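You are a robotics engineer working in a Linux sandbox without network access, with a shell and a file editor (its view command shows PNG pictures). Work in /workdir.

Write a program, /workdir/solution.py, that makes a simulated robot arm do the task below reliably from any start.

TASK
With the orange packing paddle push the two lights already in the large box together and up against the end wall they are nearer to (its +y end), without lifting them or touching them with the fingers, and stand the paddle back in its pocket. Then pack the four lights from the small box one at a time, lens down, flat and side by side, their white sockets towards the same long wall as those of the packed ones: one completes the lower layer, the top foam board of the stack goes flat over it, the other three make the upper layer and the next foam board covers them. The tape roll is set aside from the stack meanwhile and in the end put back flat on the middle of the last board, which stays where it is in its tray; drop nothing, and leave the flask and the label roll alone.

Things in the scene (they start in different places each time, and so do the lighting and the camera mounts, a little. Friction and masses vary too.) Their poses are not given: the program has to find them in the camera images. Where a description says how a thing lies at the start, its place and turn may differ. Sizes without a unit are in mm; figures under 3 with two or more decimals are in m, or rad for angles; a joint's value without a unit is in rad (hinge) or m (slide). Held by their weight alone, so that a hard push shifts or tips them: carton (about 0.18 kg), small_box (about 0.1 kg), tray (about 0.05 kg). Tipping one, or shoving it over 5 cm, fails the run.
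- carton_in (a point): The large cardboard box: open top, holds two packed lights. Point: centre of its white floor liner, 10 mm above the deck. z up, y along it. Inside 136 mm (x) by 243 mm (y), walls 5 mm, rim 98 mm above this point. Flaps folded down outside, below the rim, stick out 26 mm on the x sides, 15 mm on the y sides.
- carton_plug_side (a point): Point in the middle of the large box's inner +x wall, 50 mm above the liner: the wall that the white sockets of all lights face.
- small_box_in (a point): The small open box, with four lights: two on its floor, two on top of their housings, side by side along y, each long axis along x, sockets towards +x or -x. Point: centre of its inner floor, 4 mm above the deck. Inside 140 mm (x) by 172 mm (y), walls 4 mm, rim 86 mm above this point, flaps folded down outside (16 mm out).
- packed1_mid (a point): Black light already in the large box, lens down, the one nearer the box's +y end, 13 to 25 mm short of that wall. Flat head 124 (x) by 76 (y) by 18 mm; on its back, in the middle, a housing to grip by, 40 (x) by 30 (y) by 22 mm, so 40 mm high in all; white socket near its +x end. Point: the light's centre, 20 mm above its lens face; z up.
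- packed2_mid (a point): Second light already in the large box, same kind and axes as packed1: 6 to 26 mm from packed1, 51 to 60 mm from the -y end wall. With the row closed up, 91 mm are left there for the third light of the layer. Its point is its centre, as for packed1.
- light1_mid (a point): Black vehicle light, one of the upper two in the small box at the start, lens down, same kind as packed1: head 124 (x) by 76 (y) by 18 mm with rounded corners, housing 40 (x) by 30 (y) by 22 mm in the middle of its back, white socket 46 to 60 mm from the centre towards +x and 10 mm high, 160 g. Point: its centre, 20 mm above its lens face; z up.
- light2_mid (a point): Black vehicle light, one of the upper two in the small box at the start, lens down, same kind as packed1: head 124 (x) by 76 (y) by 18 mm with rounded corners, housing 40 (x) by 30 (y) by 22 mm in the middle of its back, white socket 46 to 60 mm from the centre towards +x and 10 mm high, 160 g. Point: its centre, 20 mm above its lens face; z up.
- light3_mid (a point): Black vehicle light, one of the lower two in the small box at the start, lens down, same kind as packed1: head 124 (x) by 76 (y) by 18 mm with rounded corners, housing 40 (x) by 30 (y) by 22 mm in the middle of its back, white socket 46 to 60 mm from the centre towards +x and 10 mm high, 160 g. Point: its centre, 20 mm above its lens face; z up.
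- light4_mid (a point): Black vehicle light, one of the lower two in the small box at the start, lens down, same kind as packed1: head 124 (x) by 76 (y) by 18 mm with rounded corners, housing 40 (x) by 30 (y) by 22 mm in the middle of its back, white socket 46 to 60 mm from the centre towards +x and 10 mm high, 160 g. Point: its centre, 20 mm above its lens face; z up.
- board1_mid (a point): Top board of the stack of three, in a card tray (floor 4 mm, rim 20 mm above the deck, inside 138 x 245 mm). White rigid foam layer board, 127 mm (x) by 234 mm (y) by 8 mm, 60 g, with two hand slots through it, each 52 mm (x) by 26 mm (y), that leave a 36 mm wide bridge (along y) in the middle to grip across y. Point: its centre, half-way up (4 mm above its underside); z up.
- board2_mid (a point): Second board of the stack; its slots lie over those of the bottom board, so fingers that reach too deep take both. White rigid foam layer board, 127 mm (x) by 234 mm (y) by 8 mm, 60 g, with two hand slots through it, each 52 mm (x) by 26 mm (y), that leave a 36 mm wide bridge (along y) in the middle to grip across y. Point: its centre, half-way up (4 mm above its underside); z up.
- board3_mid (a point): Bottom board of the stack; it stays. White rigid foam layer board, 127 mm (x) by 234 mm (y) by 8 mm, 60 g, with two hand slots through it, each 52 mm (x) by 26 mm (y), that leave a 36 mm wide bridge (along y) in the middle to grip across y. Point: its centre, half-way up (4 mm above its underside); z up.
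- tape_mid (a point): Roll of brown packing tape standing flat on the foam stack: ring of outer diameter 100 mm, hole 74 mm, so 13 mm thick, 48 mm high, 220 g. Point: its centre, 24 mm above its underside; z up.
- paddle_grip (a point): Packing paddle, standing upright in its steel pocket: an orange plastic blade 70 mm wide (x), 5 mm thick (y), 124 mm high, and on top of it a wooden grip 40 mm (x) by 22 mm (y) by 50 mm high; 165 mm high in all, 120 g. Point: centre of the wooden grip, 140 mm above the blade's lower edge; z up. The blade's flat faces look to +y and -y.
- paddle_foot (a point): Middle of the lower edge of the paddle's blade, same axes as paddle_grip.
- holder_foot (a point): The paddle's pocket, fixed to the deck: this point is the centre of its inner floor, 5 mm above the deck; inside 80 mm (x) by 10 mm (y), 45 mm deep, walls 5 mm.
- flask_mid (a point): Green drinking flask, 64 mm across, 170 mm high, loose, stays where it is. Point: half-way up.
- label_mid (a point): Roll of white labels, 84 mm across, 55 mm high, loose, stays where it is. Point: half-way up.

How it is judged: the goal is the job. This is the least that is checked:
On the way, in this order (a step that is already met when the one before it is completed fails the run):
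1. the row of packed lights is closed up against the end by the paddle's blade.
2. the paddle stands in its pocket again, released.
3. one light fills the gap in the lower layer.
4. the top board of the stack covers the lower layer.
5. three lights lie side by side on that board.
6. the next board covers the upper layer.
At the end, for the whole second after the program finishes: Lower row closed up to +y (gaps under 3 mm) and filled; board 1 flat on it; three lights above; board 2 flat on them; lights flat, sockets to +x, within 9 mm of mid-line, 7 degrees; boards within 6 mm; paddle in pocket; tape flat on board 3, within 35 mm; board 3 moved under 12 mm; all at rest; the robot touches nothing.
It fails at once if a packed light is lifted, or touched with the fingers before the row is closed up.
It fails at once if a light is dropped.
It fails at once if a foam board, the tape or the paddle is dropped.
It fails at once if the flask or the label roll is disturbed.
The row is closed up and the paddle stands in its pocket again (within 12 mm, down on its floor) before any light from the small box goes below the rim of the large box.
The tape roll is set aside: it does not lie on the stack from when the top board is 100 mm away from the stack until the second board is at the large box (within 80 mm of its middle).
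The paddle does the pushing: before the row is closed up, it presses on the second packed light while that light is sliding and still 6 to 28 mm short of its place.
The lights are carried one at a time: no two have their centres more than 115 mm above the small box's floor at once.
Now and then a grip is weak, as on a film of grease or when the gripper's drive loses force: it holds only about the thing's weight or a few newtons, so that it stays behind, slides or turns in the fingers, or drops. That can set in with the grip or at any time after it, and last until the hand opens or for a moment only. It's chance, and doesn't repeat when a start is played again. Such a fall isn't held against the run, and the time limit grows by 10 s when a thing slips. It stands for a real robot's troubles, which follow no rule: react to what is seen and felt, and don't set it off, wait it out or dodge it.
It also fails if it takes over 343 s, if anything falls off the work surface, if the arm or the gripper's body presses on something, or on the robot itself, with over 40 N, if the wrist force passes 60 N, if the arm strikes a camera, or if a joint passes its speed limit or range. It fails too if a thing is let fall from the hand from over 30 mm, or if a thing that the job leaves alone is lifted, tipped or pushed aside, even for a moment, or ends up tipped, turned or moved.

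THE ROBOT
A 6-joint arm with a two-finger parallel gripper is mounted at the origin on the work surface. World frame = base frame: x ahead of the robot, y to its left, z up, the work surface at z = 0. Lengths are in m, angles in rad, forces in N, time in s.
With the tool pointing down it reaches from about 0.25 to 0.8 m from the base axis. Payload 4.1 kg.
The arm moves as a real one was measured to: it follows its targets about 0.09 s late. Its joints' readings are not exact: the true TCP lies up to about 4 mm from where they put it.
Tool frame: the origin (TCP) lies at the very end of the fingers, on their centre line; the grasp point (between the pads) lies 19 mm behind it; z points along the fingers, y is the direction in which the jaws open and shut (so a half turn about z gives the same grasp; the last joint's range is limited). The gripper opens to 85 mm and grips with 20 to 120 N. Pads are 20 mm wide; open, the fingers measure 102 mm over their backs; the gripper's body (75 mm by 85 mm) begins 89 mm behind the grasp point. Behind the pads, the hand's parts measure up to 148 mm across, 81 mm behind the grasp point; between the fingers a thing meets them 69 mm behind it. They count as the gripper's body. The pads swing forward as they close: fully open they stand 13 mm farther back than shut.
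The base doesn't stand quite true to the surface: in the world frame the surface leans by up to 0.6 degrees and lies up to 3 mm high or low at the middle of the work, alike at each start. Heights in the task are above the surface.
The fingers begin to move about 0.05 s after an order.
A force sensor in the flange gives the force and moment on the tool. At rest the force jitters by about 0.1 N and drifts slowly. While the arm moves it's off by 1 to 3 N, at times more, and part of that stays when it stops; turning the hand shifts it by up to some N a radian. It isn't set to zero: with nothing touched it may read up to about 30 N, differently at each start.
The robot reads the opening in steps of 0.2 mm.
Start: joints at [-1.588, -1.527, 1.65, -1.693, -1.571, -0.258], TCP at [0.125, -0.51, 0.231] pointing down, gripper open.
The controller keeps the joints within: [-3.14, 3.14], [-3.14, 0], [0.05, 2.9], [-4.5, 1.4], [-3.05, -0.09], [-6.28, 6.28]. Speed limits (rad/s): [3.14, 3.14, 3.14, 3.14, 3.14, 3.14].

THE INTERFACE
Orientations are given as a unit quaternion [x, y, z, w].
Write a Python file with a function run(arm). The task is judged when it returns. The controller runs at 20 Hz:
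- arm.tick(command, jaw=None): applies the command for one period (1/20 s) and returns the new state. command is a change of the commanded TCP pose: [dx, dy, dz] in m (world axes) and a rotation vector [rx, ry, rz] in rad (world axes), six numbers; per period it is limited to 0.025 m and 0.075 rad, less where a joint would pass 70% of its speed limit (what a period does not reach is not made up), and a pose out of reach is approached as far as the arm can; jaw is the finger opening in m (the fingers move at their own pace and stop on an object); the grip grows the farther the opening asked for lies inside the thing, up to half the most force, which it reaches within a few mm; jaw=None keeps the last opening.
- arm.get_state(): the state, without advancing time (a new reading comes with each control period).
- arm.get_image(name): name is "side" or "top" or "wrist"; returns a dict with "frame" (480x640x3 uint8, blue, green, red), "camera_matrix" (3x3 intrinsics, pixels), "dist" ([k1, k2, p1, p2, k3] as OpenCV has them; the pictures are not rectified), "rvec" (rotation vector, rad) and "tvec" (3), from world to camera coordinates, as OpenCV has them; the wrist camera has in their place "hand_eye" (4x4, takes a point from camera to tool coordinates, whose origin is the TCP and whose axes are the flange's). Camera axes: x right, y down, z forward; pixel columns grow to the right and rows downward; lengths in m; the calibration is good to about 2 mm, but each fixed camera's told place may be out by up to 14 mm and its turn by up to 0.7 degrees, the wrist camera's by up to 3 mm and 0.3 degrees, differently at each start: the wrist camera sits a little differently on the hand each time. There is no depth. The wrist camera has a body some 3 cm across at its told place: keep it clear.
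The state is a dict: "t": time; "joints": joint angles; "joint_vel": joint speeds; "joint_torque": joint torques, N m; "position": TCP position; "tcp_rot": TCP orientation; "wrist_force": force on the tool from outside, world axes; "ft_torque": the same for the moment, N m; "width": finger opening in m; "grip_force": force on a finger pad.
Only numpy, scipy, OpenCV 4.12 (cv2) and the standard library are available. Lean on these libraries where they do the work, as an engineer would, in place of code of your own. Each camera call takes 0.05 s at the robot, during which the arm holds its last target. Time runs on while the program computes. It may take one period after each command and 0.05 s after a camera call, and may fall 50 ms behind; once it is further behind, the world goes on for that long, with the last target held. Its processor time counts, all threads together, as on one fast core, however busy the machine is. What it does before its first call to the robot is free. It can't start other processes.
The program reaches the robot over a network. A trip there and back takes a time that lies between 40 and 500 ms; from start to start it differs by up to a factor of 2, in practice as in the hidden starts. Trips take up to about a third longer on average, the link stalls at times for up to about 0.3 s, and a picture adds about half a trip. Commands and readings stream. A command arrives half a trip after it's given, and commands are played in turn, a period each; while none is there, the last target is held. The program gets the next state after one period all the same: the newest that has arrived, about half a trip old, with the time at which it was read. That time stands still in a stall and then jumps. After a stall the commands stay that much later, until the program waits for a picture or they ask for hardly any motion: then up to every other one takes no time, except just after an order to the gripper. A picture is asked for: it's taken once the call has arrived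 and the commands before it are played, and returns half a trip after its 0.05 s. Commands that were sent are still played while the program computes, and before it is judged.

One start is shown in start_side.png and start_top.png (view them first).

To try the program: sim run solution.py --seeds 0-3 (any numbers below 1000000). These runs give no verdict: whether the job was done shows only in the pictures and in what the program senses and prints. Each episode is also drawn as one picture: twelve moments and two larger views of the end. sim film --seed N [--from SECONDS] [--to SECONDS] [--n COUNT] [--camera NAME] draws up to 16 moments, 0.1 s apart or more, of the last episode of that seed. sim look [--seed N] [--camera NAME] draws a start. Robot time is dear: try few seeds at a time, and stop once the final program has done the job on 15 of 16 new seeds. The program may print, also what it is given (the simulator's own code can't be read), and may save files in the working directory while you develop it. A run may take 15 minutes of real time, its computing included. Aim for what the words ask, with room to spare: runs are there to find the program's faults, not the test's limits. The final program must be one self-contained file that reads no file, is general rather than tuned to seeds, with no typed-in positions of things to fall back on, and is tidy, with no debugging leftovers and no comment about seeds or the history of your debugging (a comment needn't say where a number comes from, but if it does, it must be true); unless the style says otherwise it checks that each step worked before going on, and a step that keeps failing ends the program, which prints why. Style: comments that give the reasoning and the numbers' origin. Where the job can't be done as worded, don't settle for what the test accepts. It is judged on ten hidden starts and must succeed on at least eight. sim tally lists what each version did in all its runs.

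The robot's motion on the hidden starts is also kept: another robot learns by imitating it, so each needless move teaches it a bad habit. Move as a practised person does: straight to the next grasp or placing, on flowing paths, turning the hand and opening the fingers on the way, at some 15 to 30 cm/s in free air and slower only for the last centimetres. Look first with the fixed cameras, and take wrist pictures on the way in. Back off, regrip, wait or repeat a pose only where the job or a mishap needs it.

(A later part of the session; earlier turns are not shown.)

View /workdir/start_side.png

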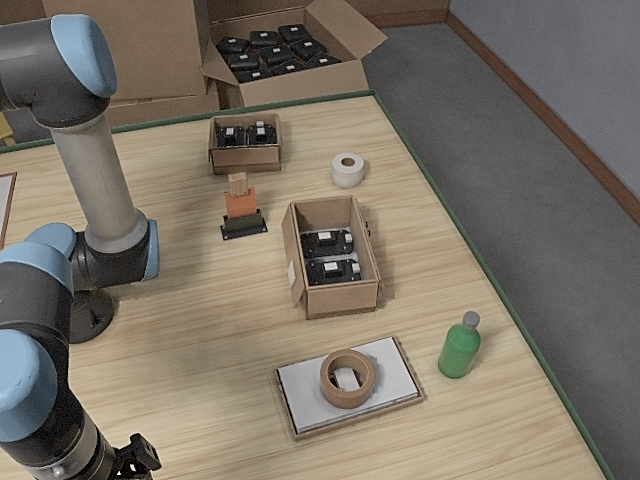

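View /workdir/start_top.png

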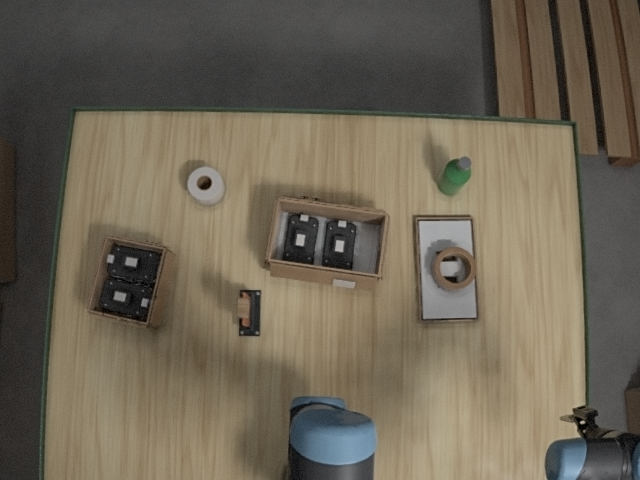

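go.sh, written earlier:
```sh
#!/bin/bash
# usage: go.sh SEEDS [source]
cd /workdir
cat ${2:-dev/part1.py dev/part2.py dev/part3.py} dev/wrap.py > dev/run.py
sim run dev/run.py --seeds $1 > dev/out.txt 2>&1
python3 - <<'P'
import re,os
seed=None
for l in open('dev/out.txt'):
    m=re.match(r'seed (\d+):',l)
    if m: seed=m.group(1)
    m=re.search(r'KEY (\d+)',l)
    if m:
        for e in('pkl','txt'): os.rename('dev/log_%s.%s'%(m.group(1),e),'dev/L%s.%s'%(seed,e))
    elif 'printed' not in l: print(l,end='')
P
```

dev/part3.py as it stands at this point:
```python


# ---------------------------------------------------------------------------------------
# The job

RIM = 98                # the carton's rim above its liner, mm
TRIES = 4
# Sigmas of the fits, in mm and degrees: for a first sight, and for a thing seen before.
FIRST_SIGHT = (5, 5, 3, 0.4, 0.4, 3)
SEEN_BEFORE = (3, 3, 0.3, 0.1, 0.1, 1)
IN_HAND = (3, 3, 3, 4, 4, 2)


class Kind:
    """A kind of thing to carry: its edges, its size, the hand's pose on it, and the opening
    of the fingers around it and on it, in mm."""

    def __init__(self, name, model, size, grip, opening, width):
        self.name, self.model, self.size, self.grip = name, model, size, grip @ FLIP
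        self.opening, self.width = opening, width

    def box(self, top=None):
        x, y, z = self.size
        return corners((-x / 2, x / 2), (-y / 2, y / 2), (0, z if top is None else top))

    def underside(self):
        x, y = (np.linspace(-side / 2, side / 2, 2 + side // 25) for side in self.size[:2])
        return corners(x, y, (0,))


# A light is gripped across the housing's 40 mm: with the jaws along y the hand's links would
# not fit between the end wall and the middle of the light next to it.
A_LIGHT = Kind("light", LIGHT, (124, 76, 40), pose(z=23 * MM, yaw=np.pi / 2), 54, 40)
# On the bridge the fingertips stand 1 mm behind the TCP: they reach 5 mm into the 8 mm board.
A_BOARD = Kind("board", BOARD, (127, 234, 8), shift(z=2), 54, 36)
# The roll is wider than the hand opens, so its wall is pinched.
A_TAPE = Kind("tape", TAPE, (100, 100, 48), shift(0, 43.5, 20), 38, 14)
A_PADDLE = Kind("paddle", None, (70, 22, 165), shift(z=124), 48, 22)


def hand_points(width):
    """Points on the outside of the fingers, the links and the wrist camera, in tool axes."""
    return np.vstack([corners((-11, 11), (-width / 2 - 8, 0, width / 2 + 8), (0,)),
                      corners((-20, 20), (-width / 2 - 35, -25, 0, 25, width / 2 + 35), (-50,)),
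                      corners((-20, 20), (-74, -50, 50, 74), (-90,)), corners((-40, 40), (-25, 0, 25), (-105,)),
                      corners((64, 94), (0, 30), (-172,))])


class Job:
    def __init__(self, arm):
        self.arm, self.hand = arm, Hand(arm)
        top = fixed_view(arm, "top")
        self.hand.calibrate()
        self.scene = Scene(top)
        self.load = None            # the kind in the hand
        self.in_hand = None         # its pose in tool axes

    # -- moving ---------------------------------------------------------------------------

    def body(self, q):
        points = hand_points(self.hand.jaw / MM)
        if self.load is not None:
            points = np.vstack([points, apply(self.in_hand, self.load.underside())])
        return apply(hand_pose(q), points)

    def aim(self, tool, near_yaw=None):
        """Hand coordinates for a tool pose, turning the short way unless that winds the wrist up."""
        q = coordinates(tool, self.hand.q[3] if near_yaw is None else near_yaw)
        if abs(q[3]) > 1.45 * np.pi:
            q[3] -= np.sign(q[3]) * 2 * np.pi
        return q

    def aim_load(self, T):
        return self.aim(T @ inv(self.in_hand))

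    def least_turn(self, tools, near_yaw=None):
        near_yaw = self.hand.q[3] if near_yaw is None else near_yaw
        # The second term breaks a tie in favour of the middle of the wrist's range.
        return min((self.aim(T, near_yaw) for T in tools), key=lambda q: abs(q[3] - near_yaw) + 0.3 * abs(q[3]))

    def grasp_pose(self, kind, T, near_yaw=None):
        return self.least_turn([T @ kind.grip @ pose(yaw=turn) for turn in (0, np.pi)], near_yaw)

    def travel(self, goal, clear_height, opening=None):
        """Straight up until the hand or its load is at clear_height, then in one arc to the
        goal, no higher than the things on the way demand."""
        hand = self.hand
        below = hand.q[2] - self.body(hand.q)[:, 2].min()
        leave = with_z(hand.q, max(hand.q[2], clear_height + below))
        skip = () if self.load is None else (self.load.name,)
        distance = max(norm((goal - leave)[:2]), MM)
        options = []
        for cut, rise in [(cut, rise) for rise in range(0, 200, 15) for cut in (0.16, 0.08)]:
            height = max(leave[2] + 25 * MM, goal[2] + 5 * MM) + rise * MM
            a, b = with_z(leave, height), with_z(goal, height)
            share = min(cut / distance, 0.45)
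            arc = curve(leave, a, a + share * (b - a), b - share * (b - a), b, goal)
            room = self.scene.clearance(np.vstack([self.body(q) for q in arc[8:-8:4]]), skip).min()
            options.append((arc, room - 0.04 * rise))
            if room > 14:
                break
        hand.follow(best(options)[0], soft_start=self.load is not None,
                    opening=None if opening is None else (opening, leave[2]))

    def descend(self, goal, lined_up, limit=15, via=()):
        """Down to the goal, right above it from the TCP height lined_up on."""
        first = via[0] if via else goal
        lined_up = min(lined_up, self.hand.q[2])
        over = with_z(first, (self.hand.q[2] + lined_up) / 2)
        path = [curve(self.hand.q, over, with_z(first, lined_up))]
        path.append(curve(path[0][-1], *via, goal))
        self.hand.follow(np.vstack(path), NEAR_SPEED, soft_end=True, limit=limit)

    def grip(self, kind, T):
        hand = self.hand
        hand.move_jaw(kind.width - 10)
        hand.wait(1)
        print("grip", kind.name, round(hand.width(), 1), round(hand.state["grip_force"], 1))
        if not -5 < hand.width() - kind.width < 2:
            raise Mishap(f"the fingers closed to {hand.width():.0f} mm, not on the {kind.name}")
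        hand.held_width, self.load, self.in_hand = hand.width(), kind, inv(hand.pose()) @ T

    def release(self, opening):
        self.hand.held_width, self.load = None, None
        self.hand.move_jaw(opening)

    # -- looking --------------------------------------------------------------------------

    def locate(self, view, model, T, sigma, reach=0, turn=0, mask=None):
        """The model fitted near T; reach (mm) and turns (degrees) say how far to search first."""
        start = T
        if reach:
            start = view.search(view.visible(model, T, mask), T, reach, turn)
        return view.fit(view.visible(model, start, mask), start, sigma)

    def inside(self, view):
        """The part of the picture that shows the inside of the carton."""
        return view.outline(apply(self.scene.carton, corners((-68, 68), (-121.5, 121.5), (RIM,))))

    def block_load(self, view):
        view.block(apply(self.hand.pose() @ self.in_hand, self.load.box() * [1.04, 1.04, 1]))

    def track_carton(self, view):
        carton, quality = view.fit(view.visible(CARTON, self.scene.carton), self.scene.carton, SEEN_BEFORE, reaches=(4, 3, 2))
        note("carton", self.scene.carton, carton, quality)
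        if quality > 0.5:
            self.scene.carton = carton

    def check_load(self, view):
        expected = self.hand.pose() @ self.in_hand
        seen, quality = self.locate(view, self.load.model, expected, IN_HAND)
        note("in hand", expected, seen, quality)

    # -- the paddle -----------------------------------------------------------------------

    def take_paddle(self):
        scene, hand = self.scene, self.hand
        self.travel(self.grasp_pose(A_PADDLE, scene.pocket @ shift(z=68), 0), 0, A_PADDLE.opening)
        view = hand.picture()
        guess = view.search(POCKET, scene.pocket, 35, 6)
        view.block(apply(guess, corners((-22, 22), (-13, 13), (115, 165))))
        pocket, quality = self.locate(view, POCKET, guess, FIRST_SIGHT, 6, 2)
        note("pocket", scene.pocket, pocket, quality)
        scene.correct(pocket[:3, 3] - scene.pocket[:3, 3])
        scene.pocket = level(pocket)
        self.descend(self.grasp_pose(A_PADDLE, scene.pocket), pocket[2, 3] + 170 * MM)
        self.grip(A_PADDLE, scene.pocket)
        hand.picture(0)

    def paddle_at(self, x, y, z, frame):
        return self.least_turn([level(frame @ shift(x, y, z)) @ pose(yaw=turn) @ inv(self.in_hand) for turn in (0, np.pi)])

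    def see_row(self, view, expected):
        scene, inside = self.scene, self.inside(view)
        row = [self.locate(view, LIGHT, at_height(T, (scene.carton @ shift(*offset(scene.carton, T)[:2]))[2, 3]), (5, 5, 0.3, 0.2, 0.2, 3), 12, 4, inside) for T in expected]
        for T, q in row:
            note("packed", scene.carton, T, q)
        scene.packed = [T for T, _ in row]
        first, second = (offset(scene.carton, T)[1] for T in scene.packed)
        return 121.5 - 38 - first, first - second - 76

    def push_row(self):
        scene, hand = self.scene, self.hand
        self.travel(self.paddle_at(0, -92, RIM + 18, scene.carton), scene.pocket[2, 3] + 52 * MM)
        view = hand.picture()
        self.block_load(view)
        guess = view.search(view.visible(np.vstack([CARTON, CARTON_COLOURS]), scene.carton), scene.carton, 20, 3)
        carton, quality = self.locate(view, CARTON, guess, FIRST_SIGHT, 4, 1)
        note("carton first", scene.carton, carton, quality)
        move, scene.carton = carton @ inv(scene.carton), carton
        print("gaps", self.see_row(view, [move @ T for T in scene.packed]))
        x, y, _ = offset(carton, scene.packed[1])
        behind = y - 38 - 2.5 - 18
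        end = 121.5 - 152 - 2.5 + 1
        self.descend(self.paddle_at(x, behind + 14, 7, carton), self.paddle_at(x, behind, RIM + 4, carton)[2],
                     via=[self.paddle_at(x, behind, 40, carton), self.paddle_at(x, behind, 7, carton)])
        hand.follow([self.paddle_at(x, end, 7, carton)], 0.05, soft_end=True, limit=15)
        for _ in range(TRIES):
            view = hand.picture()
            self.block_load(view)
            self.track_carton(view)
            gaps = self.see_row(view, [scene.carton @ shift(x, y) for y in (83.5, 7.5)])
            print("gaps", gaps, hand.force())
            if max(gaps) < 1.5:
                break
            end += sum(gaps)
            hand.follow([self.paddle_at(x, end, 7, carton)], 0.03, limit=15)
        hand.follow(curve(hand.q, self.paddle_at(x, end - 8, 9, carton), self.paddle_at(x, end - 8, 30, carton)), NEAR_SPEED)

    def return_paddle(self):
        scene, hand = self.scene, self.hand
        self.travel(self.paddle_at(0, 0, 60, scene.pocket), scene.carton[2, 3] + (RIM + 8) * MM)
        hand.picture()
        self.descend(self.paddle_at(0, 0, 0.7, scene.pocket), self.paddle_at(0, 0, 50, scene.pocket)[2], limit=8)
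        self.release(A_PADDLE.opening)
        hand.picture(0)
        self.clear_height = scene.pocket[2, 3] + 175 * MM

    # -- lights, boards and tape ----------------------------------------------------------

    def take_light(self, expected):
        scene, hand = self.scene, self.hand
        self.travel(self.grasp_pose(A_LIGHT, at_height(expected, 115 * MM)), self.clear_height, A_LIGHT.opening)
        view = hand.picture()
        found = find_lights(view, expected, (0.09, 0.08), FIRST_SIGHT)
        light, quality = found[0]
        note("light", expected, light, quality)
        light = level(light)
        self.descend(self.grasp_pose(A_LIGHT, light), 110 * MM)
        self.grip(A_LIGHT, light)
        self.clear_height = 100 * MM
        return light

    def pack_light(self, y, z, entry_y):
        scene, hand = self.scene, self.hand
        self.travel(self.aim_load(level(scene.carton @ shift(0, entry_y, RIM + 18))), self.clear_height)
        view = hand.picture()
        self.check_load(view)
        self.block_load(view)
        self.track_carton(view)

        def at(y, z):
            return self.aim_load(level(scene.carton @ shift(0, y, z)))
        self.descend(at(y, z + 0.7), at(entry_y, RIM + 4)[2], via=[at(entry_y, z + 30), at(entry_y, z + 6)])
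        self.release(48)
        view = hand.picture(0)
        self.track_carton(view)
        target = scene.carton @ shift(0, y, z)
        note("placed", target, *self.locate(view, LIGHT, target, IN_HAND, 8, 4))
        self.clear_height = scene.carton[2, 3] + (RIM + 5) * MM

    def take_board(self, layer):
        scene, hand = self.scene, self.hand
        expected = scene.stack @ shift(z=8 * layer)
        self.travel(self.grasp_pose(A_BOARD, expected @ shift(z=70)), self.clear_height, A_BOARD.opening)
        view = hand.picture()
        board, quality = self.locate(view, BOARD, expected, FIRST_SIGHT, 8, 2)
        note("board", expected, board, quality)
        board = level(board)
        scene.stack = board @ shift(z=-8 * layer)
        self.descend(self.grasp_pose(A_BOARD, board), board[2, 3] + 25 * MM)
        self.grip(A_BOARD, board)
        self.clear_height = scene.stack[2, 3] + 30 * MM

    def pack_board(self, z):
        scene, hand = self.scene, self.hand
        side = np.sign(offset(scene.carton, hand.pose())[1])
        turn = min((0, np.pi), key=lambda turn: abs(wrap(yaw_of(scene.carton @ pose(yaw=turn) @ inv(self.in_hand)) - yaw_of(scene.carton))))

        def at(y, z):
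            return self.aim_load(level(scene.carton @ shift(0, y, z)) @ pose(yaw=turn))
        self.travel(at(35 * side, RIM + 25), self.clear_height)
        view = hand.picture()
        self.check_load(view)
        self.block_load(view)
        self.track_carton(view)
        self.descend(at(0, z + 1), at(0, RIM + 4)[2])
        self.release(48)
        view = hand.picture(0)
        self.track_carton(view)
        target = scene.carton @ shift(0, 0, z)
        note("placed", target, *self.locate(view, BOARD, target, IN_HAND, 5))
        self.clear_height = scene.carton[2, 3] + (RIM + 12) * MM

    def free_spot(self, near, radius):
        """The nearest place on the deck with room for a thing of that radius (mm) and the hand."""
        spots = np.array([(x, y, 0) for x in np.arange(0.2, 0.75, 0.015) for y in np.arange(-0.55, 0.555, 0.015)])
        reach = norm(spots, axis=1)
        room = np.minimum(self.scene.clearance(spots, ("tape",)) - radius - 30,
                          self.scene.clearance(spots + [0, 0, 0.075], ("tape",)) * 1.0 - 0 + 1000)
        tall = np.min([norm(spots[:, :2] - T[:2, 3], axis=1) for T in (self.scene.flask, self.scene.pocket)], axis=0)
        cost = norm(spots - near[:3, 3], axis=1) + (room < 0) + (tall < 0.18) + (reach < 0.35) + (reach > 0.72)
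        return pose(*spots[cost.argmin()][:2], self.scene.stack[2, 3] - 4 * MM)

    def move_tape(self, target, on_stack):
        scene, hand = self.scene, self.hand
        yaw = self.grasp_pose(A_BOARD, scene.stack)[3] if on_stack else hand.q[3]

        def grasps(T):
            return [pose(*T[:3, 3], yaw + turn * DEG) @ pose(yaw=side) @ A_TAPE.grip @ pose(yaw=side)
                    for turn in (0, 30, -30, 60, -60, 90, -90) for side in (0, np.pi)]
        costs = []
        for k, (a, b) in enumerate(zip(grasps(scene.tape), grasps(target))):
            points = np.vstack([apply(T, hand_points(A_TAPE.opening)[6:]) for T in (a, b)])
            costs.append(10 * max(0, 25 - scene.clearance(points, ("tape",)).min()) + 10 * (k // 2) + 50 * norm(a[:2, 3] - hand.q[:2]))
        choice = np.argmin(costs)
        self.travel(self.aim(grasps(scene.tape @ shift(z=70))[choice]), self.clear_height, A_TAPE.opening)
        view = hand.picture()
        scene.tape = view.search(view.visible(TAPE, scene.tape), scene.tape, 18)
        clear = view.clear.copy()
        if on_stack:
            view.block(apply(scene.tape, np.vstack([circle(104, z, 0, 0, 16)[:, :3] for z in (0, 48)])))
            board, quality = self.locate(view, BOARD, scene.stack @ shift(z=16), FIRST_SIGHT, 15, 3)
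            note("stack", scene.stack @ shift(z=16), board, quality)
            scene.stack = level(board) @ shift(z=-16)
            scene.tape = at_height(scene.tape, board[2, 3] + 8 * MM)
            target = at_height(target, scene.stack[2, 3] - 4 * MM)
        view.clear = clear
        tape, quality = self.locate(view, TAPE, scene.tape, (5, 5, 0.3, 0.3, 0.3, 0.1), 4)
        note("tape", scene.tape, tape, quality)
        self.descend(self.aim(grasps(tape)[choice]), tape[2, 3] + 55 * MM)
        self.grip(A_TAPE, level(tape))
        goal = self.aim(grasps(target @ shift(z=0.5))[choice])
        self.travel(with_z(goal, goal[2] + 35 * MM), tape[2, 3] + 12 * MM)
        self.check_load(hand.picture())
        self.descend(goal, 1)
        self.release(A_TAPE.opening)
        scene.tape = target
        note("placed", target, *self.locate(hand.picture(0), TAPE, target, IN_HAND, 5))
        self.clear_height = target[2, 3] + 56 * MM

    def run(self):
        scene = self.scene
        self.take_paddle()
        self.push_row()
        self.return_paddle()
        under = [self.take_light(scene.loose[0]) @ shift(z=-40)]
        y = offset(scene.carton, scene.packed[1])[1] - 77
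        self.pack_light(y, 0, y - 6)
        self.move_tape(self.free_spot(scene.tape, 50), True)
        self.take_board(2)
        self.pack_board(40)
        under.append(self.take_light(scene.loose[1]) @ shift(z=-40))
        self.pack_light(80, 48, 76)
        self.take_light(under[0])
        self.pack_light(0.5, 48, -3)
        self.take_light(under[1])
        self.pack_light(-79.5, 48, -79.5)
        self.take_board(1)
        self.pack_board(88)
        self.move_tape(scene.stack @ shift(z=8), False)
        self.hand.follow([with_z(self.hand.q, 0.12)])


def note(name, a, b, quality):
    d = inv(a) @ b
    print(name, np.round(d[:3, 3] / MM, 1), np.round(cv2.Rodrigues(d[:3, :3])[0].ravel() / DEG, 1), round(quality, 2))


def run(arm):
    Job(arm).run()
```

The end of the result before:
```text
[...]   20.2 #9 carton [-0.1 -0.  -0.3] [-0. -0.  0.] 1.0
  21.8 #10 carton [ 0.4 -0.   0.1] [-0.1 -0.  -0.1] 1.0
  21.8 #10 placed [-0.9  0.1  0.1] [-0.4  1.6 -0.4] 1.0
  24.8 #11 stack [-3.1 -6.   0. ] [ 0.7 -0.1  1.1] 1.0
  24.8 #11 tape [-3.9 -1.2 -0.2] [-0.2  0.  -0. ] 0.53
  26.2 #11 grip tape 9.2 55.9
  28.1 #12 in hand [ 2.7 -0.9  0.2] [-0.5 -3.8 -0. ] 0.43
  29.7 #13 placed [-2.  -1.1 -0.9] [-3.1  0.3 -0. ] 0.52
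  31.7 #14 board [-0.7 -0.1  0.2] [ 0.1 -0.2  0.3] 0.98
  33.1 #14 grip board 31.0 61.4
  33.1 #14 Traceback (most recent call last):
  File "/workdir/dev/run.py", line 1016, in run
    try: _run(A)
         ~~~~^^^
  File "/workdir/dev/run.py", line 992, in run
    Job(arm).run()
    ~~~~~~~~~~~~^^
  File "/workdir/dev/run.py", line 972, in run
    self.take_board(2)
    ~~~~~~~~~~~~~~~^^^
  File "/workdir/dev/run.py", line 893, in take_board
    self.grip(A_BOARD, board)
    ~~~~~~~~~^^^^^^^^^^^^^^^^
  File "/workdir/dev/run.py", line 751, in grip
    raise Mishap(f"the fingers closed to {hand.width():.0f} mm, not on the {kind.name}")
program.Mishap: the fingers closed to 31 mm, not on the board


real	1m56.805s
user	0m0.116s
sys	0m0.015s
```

```bash
cd /workdir; sed -i 's/if not -5 < hand.width()/if not -7.5 < hand.width()/' dev/part3.py; time dev/go.sh 0-3; tail -n +17 dev/L0.txt; cat dev/L1.txt; tail -n 12 dev/L2.txt dev/L3.txt
```

```text
seed 0: ran (44.73 s, 0.36 s of it while the program computed)
  peaks (forces smoothed over 0.04 s; joint_speed as a share of its limit): {'wrist_N': 13.62, 'joint_speed': 0.52}
seed 1: ran (6.89 s, 0.23 s of it while the program computed)
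  peaks (forces smoothed over 0.04 s; joint_speed as a share of its limit): {'wrist_N': 5.23, 'joint_speed': 0.22}
seed 2: ran (85.79 s, 0.23 s of it while the program computed)
  peaks (forces smoothed over 0.04 s; joint_speed as a share of its limit): {'wrist_N': 13.91, 'joint_speed': 0.49}
seed 3: ran (65.83 s, 0.35 s of it while the program computed)
  peaks (forces smoothed over 0.04 s; joint_speed as a share of its limit): {'wrist_N': 53.0, 'joint_speed': 0.38}
seed 0 drawn, picture: /workdir/pics/film_25_0.png
seed 1 drawn, picture: /workdir/pics/film_25_1.png
seed 2 drawn, picture: /workdir/pics/film_25_2.png
seed 3 drawn, picture: /workdir/pics/film_25_3.png
4 run
  24.7 #11 stack [-3. -6.  0.] [ 0.7 -0.1  1.1] 1.0
  24.7 #11 tape [ 1.1 -0.9 -0. ] [ 0. -0. -0.] 0.55
  26.1 #11 grip tape 8.8 59.2
  27.9 #12 in hand [ 3.1  0.6 -0.9] [ 1.2 -2.9 -0. ] 0.43
  29.6 #13 placed [-2.9 -1.7  0.1] [-3.2  1.3 -0. ] 0.52
  31.6 #14 board [-0.2 -0.3  0.2] [ 0.1 -0.2  0. ] 0.97
  33.0 #14 grip board 31.0 61.2
  36.0 #15 in hand [-0.1  0.2 -0.9] [-0.1 -0.3 -0. ] 0.84
  36.0 #15 carton [ 0.3 -0.4  0.1] [-0. -0.  0.] 0.89
  37.6 #16 carton [-0.1  0.3  0.3] [ 0.  -0.1  0. ] 0.9
  37.6 #16 placed [ 0.3 -0.9  0. ] [ 0.4  0.1 -0.1] 0.83
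  40.0 #17 light [ 0.6 -0.8 -0.7] [0.1 0.1 0.6] 1.0
  41.2 #17 grip light 36.3 60.3
  43.4 #17 Traceback (most recent call last):
  File "/workdir/dev/run.py", line 1016, in run
    try: _run(A)
         ~~~~^^^
  File "/workdir/dev/run.py", line 992, in run
    Job(arm).run()
    ~~~~~~~~~~~~^^
  File "/workdir/dev/run.py", line 975, in run
    self.pack_light(80, 48, 76)
    ~~~~~~~~~~~~~~~^^^^^^^^^^^^
  File "/workdir/dev/run.py", line 867, in pack_light
    self.travel(self.aim_load(level(scene.carton @ shift(0, entry_y, RIM + 18))), self.clear_height)
    ~~~~~~~~~~~^^^^^^^^^^^^^^^^^^^^^^^^^^^^^^^^^^^^^^^^^^^^^^^^^^^^^^^^^^^^^^^^^^^^^^^^^^^^^^^^^^^^^
  File "/workdir/dev/run.py", line 733, in travel
    hand.follow(best(options)[0], soft_start=self.load is not None,
    ~~~~~~~~~~~^^^^^^^^^^^^^^^^^^^^^^^^^^^^^^^^^^^^^^^^^^^^^^^^^^^^
                opening=None if opening is None else (opening, leave[2]))
                ^^^^^^^^^^^^^^^^^^^^^^^^^^^^^^^^^^^^^^^^^^^^^^^^^^^^^^^^^
  File "/workdir/dev/run.py", line 592, in follow
    raise Mishap("the hand ran into something")
program.Mishap: the hand ran into something

   3.2 #2 pocket [ 13.6 -22.6   2.5] [-0. -0.  0.] 0.93
   4.7 #2 grip paddle 19.6 60.6
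   5.5 #3 Traceback (most recent call last):
  File "/workdir/dev/run.py", line 1016, in run
    try: _run(A)
         ~~~~^^^
  File "/workdir/dev/run.py", line 992, in run
    Job(arm).run()
    ~~~~~~~~~~~~^^
  File "/workdir/dev/run.py", line 966, in run
    self.push_row()
    ~~~~~~~~~~~~~^^
  File "/workdir/dev/run.py", line 815, in push_row
    self.travel(self.paddle_at(0, -92, RIM + 18, scene.carton), scene.pocket[2, 3] + 52 * MM)
    ~~~~~~~~~~~^^^^^^^^^^^^^^^^^^^^^^^^^^^^^^^^^^^^^^^^^^^^^^^^^^^^^^^^^^^^^^^^^^^^^^^^^^^^^^
  File "/workdir/dev/run.py", line 733, in travel
    hand.follow(best(options)[0], soft_start=self.load is not None,
    ~~~~~~~~~~~^^^^^^^^^^^^^^^^^^^^^^^^^^^^^^^^^^^^^^^^^^^^^^^^^^^^
                opening=None if opening is None else (opening, leave[2]))
                ^^^^^^^^^^^^^^^^^^^^^^^^^^^^^^^^^^^^^^^^^^^^^^^^^^^^^^^^^
  File "/workdir/dev/run.py", line 596, in follow
    raise Mishap("the load slipped out of the fingers")
program.Mishap: the load slipped out of the fingers

==> dev/L2.txt <==
  66.7 #25 carton [ 0.1  0.4 -0.2] [0. 0. 0.] 1.0
  66.7 #25 placed [-0.4 -0.5 -0. ] [-0.4  0.5  0.4] 1.0
  70.2 #26 board [-1.  -1.6  0.5] [-0.   0.2  0. ] 0.87
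  71.6 #26 grip board 31.0 61.2
  75.4 #27 in hand [ 0.1  1.2 -1. ] [-1.  -0.2  0. ] 0.88
  75.4 #27 carton [ 0.8 -0.6  0.2] [-0.   0.   0.1] 1.0
  76.8 #28 carton [-0.5  0.5  0.1] [ 0.  0. -0.] 1.0
  76.8 #28 placed [0.7 0.5 0.5] [-1.  0. -0.] 0.87
  79.2 #29 tape [ 0.5  1.2 -0.1] [-0.  0. -0.] 0.52
  80.6 #29 grip tape 9.0 59.0
  82.3 #30 in hand [-1.1 -1.4 -0.6] [-1.4  0.6 -0. ] 0.34
  83.6 #31 placed [-0.4  0.3 -5. ] [ 1.9 -0.1 -0. ] 0.67

==> dev/L3.txt <==
    self.pack_light(-79.5, 48, -79.5)
    ~~~~~~~~~~~~~~~^^^^^^^^^^^^^^^^^^
  File "/workdir/dev/run.py", line 875, in pack_light
    self.descend(at(y, z + 0.7), at(entry_y, RIM + 4)[2], via=[at(entry_y, z + 30), at(entry_y, z + 6)])
    ~~~~~~~~~~~~^^^^^^^^^^^^^^^^^^^^^^^^^^^^^^^^^^^^^^^^^^^^^^^^^^^^^^^^^^^^^^^^^^^^^^^^^^^^^^^^^^^^^^^^
  File "/workdir/dev/run.py", line 743, in descend
    self.hand.follow(np.vstack(path), NEAR_SPEED, soft_end=True, limit=limit)
    ~~~~~~~~~~~~~~~~^^^^^^^^^^^^^^^^^^^^^^^^^^^^^^^^^^^^^^^^^^^^^^^^^^^^^^^^^
  File "/workdir/dev/run.py", line 592, in follow
    raise Mishap("the hand ran into something")
program.Mishap: the hand ran into something


real	4m43.772s
user	0m0.109s
sys	0m0.025s
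```

```bash
cd /workdir; cat > dev/tk.py <<'E'
import pickle,numpy as np,sys
from scipy.spatial.transform import Rotation as R
np.set_printoptions(precision=1,suppress=True,linewidth=200)
L=pickle.load(open(f'dev/L{sys.argv[1]}.pkl','rb'))
for c,j,s in L['ticks'][::int(sys.argv[4]) if len(sys.argv)>4 else 1]:
    if float(sys.argv[2])<s['t']<float(sys.argv[3]):
        M=R.from_quat(s['tcp_rot']).as_matrix()
        print('%.2f'%s['t'],s['position']*1e3,'%.0f'%np.degrees(np.arctan2(M[1,0],M[0,0])),M.T@s['wrist_force'],np.round(M.T@s['ft_torque']*100).astype(int),'j%.1f w%.1f g%.1f'%(j*1e3,s['width']*1e3,s['grip_force']))
E
python3 dev/tk.py 0 41 44 3; echo; python3 dev/tk.py 1 4.3 6; echo; grep -v "^  [ F]" dev/L3.txt | tail -n 8; cat dev/L2.txt | head -50;  grep "#" dev/L3.txt | tail -n 8; python3 dev/tk.py 3 63 66
```

View /workdir/pics/film_25_2.png

```text
41.06 [ 438.1 -224.6   66.3] 5 [  2.7 -12.1  26.3] [15  4 -1] j30.0 w43.2 g0.0
41.21 [ 438.6 -224.9   66.9] 5 [  2.5 -12.6  17.4] [47 -6 -1] j30.0 w36.3 g60.3
41.36 [ 438.4 -224.8   67.1] 5 [  2.7 -12.1  28.7] [11  6  0] j30.0 w36.3 g60.2
41.51 [ 437.9 -224.4   72.3] 5 [  2.6 -12.2  30.3] [15  3 -1] j30.0 w36.3 g60.3
41.65 [ 437.9 -224.4   89. ] 5 [  2.  -11.4  31. ] [15  2 -1] j30.0 w36.3 g60.3
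41.81 [ 438.3 -224.6  116.8] 5 [  1.6 -11.7  29. ] [12  0  0] j30.0 w36.3 g60.3
41.96 [ 440.5 -220.5  134. ] 4 [  1.4 -10.1  29. ] [ 2 -8 -2] j30.0 w36.3 g60.3
42.10 [ 449.2 -205.6  145.1] -0 [  0.1 -11.9  28.4] [ 3 -8 -2] j30.0 w36.3 g60.3
42.26 [ 466.8 -175.3  151.6] -9 [  1.6 -13.5  27.4] [16 -9 -4] j30.0 w36.3 g60.3
42.41 [ 486.1 -141.8  152.8] -18 [ -2.1 -13.7  28.8] [ 24 -12  -5] j30.0 w36.3 g60.3
42.56 [ 505.5 -108.2  152.8] -28 [ -5.3 -13.3  29.3] [ 24 -19  -6] j30.0 w36.3 g60.3
42.71 [524.9 -74.6 152.8] -38 [ -5.3 -14.3  27.2] [ 25 -26 -10] j30.0 w36.3 g60.3
42.86 [544.3 -41.1 152.8] -47 [ -8.1 -14.9  29.6] [ 24 -32 -10] j30.0 w36.3 g60.3
43.01 [563.7  -7.5 152.8] -57 [-10.1 -14.1  28.2] [ 22 -40 -12] j30.0 w36.3 g60.3
43.16 [583.1  26.1 152.8] -66 [-13.2 -14.1  30.1] [ 19 -47 -14] j30.0 w36.3 g60.3
43.30 [598.3  52.6 152.8] -74 [-17.1 -16.8  27.8] [ 101 -133  -12] j30.0 w36.3 g60.3

4.33 [ 416.5 -159.7  131.8] -6 [ 4.8 10.2  6.4] [-1 -6 13] j12.0 w48.0 g0.0
4.38 [ 416.5 -159.7  131.6] -6 [ 4.9 10.1  6.6] [-3 -6 15] j12.0 w44.4 g0.0
4.43 [ 416.5 -159.7  131.5] -6 [ 4.7 10.3  6.5] [-3 -5 14] j12.0 w37.2 g0.0
4.47 [ 416.5 -159.7  131.5] -6 [ 4.7 10.3  6.5] [-2 -7 15] j12.0 w31.0 g0.0
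4.53 [ 416.5 -159.7  131.5] -6 [4.9 9.3 5.8] [-29  -3  14] j12.0 w22.2 g1.5
4.58 [ 416.7 -159.9  131.8] -6 [ 4.4 10.1  2.5] [  1 -21  13] j12.0 w19.6 g60.5
4.62 [ 416.7 -159.9  131.8] -6 [ 4.5 10.1  2.3] [  2 -17  13] j12.0 w19.6 g60.6
4.68 [ 416.7 -159.9  131.8] -6 [4.6 9.6 2.3] [  1 -17  14] j12.0 w19.6 g60.6
4.88 [ 416.5 -159.7  131.6] -6 [ 4.5 10.2  6. ] [  0 -13  15] j12.0 w21.7 g10.2
4.92 [ 416.5 -159.7  131.6] -6 [ 4.6 10.2  6.4] [ -5 -11  14] j12.0 w21.7 g9.5
4.98 [ 416.4 -159.6  132. ] -6 [ 4.4 11.2  7.4] [-8 -5 15] j12.0 w21.7 g9.3
5.03 [ 416.4 -159.6  133.1] -6 [ 4.7 10.7  7.8] [-8 -7 14] j12.0 w21.7 g9.0
5.08 [ 416.4 -159.6  135. ] -6 [4.3 9.8 8.4] [-8 -7 13] j12.0 w21.7 g8.5
5.13 [ 416.3 -159.6  138. ] -6 [ 5.6 10.2  8.4] [-9 -7 13] j12.0 w21.7 g7.9
5.18 [ 416.3 -159.6  142.5] -6 [ 4.9 10.4  8. ] [-10  -8  15] j12.0 w21.7 g7.0
5.23 [ 416.3 -159.6  148.6] -6 [5.2 8.9 9.4] [-10  -8  13] j12.0 w21.7 g6.1
5.28 [ 416.3 -159.6  155.2] -6 [ 5.6 11.1  9.4] [-8 -9 14] j12.0 w21.5 g6.6
5.33 [ 416.4 -159.6  166.5] -6 [ 3.8 11.   9. ] [-3 -9 14] j12.0 w21.3 g8.9
5.38 [ 416.6 -159.5  177.8] -6 [ 4.2 11.6  9.2] [ -4 -11  15] j12.0 w14.1 g0.0
5.43 [ 417.  -159.3  189.7] -6 [ 5.2 10.9  8.8] [ -6 -11  15] j12.0 w12.0 g0.0
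5.47 [ 417.6 -158.8  199.6] -6 [ 4.7 10.6  6.7] [-3 -9 13] j12.0 w12.0 g0.0
5.53 [ 418.5 -157.9  209.9] -6 [ 5.8 10.4  4.8] [ 0 -7 14] j12.0 w12.0 g0.0

  56.0 #22 placed [-0.5 -0.9  0.8] [0.3 0.6 0.4] 0.94
  59.0 #23 light [-0.5 -1.   0. ] [-1.000e-01 -3.000e-01  1.796e+02] 1.0
  60.5 #23 grip light 36.3 60.9
  63.6 #24 in hand [ 0.4 -0.6 -3.4] [-1.6 -1.1  0.7] 0.2
  63.6 #24 carton [-1.  -0.  -0.3] [-0. -0.  0.] 0.88
  64.5 #24 Traceback (most recent call last):
program.Mishap: the hand ran into something

   4.0 #2 pocket [-13.1  -3.6   1.5] [ 0.  -0.1  0.5] 1.0
   5.5 #2 grip paddle 19.9 60.2
   8.2 #4 carton first [-2.6 -1.5  1.3] [-0.  -0.   0.6] 0.71
   8.2 #4 packed [ 0.2 68.3 -0.1] [-0.   0.  -0.7] 0.98
   8.2 #4 packed [  1.8 -26.2  -0.1] [ 0.   0.  -1.4] 1.0
   8.2 #4 gaps (np.float64(15.209469926647813), np.float64(18.487586800647946))
  10.8 #5 carton [0.8 1.  0. ] [0. 0. 0.] 0.79
  10.8 #5 packed [-0.  82.7 -0.2] [-0.1 -0.  -0.2] 0.9
  10.8 #5 packed [ 1.1  7.4 -0.2] [-0.  -0.  -0.1] 1.0
  10.8 #5 gaps (np.float64(0.7597949532242012), np.float64(-0.6488794397199484)) [-0.37056697  5.96340612 24.82049551]
  18.6 #8 light [-3.1 -1.  -0.1] [-0.1 -0.1  0.5] 1.0
  20.0 #8 grip light 36.3 60.8
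  22.9 #9 in hand [-0.5  0.5 -0.1] [-0.5  0.9 -0.4] 1.0
  22.9 #9 carton [ 0.  -0.  -0.6] [-0.  -0.  -0.1] 0.7
  24.6 #10 carton [-0.4 -0.4 -1.2] [-0.1 -0.   0.1] 1.0
  24.6 #10 placed [-0.3  0.9  0.3] [-0.6  0.6 -0.2] 1.0
  28.2 #11 stack [-0.4 -0.2 -1.9] [ 0.2 -0.   0.4] 1.0
  28.2 #11 tape [ 1.3 -0.7 -0.2] [ 0.1 -0.  -0. ] 0.6
  29.6 #11 grip tape 9.5 59.0
  31.6 #12 in hand [ 2.9  0.3 -0.4] [ 0.4 -2.3 -0. ] 0.47
  32.9 #13 placed [-0.7 -1.4 -2.1] [ 0.1 -0.7 -0. ] 0.6
  34.8 #14 board [-1.   1.   2.4] [-0.  -0.  -0.1] 0.84
  36.1 #14 grip board 31.0 61.1
  40.1 #15 in hand [-0.5 -1.1 -0.4] [ 1.2 -0.   0.1] 0.92
  40.1 #15 carton [1.  1.5 0.2] [-0.  0.  0.] 0.98
  41.8 #16 carton [-0.3  0.7  0.1] [0. 0. 0.] 0.93
  41.8 #16 placed [0.6 0.3 0.4] [-1.2  0.1 -0. ] 0.87
  44.4 #17 light [ 2.5  0.8 -0.3] [-0.   0.3  0.7] 1.0
  45.7 #17 grip light 36.3 60.6
  48.5 #18 in hand [-0.5 -0.  -0.1] [0.3 0.9 0.2] 1.0
  48.5 #18 carton [0.5 0.  0.2] [-0. -0.  0.] 0.98
  49.9 #19 carton [0.2 0.  0.1] [-0.1 -0.  -0. ] 1.0
  49.9 #19 placed [-1.  -0.4  0.3] [-0.1  0.7  0.4] 1.0
  52.5 #20 light [-2.   0.6  0.1] [-0.1 -0.  -1.3] 1.0
  54.0 #20 grip light 36.3 61.0
  57.0 #21 in hand [-0.5  0.4 -0.3] [-0.6  0.9 -0.4] 1.0
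  57.0 #21 carton [-0.7 -0.4 -0.3] [-0. -0.  0.] 0.91
  58.3 #22 carton [-0.1  0.3 -0.1] [-0. -0. -0.] 1.0
  58.3 #22 placed [-0.   0.3  0.2] [-0.1  0.4 -0. ] 1.0
  60.9 #23 light [-5.4 -2.4  0.8] [ 0.1  0.3 -0.2] 1.0
  62.5 #23 grip light 36.3 60.9
  65.2 #24 in hand [-0.4 -0.  -0.9] [-0.1  0.9  0.3] 0.97
  65.2 #24 carton [-0.5 -0.5 -0.1] [ 0.   0.  -0.1] 0.97
  66.7 #25 carton [ 0.1  0.4 -0.2] [0. 0. 0.] 1.0
  66.7 #25 placed [-0.4 -0.5 -0. ] [-0.4  0.5  0.4] 1.0
  70.2 #26 board [-1.  -1.6  0.5] [-0.   0.2  0. ] 0.87
  71.6 #26 grip board 31.0 61.2
  75.4 #27 in hand [ 0.1  1.2 -1. ] [-1.  -0.2  0. ] 0.88
  75.4 #27 carton [ 0.8 -0.6  0.2] [-0.   0.   0.1] 1.0
  76.8 #28 carton [-0.5  0.5  0.1] [ 0.  0. -0.] 1.0
  54.7 #21 carton [-0.7  0.1 -0.2] [ 0.  0. -0.] 0.75
  56.0 #22 carton [ 0.   0.2 -0.1] [0. 0. 0.] 0.83
  56.0 #22 placed [-0.5 -0.9  0.8] [0.3 0.6 0.4] 0.94
  59.0 #23 light [-0.5 -1.   0. ] [-1.000e-01 -3.000e-01  1.796e+02] 1.0
  60.5 #23 grip light 36.3 60.9
  63.6 #24 in hand [ 0.4 -0.6 -3.4] [-1.6 -1.1  0.7] 0.2
  63.6 #24 carton [-1.  -0.  -0.3] [-0. -0.  0.] 0.88
  64.5 #24 Traceback (most recent call last):
63.02 [588.2 -69.3 153.4] 79 [-1.5  3.7  0.5] [-11   3   5] j30.0 w35.1 g67.6
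63.08 [593.6 -54.8 153.2] 82 [-1.2  4.9  1.6] [-12  10   5] j30.0 w35.1 g67.6
63.12 [597.9 -43.4 152.8] 84 [-1.4  5.6  1. ] [-13  14   5] j30.0 w35.1 g67.6
63.17 [601.5 -33.6 152.4] 87 [-0.3  3.8  0.8] [-15  15   5] j30.0 w35.1 g67.6
63.23 [604.5 -25.5 151.8] 88 [-0.5  5.5  0.4] [-16  15   5] j30.0 w35.1 g67.6
63.27 [606.8 -19.3 151.1] 90 [-0.1  6.4  1.3] [-15  16   4] j30.0 w35.1 g67.6
63.33 [608.4 -15.  150.2] 91 [-1.6  6.5  1.5] [-17  14   4] j30.0 w35.1 g67.6
63.38 [609.3 -12.5 149.4] 91 [-1.4  5.7  1.5] [-14  11   4] j30.0 w35.1 g67.6
63.42 [609.6 -11.5 148.9] 91 [-1.2  6.2  0.7] [-12   6   5] j30.0 w35.1 g67.6
63.48 [609.8 -11.  148.5] 92 [-1.7  5.7  1.4] [-9  0  5] j30.0 w35.1 g67.6
63.67 [609.9 -11.  148.5] 92 [-2.1  5.6  1.7] [-8 -2  5] j30.0 w35.1 g67.6
63.73 [609.9 -11.  148.4] 92 [-2.2  5.3  1.2] [-9 -2  3] j30.0 w35.1 g67.6
63.77 [609.9 -11.1 148. ] 92 [-1.8  6.   0.5] [-10  -3   5] j30.0 w35.1 g67.6
63.82 [609.7 -11.1 146.2] 92 [-0.8  6.   0.1] [-8 -2  5] j30.0 w35.1 g67.6
63.87 [609.6 -11.1 143.2] 92 [-1.8  5.6  0.6] [-7 -2  4] j30.0 w35.1 g67.6
63.92 [609.3 -11.2 137.6] 92 [-1.5  6.1 -0.3] [-8 -2  4] j30.0 w35.1 g67.6
63.98 [609.2 -11.2 131.2] 92 [-1.6  4.6 -0.5] [-8 -2  6] j30.0 w35.1 g67.6
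64.03 [609.  -11.2 123.9] 92 [-2.5  5.8  0.7] [-8 -3  4] j30.0 w35.1 g67.6
64.07 [608.9 -11.2 117.8] 92 [-3.1  6.4  0.5] [-10  -3   5] j30.0 w35.1 g67.6
64.12 [608.8 -11.1 109.7] 92 [-3.1  6.5  0.4] [-9 -2  5] j30.0 w35.1 g67.6
64.17 [608.8 -11.1 103.6] 92 [-2.4  8.3  1.5] [-8 -2  6] j30.0 w35.1 g67.6
64.22 [608.7 -11.1  98.5] 92 [-2.3  6.6  2.5] [-9 -2  4] j30.0 w35.1 g67.6
64.28 [608.7 -11.2  94.3] 92 [-1.4  5.8  2.1] [-8 -2  4] j30.0 w35.1 g67.6
64.33 [608.7 -11.2  90.9] 92 [-2.8  6.4  1.5] [-8 -2  6] j30.0 w35.1 g67.6
64.38 [608.8 -11.2  88. ] 92 [-4.2  4.3 -8.7] [ 22 -26   5] j30.0 w35.1 g68.7
64.42 [609.8 -11.4  87.4] 92 [ -0.6  -0.2 -40.4] [227  63 -11] j30.0 w35.1 g71.2
64.47 [610.6 -11.6  87.3] 92 [  0.6  -1.6 -52.8] [316  83 -15] j30.0 w35.1 g72.4
```

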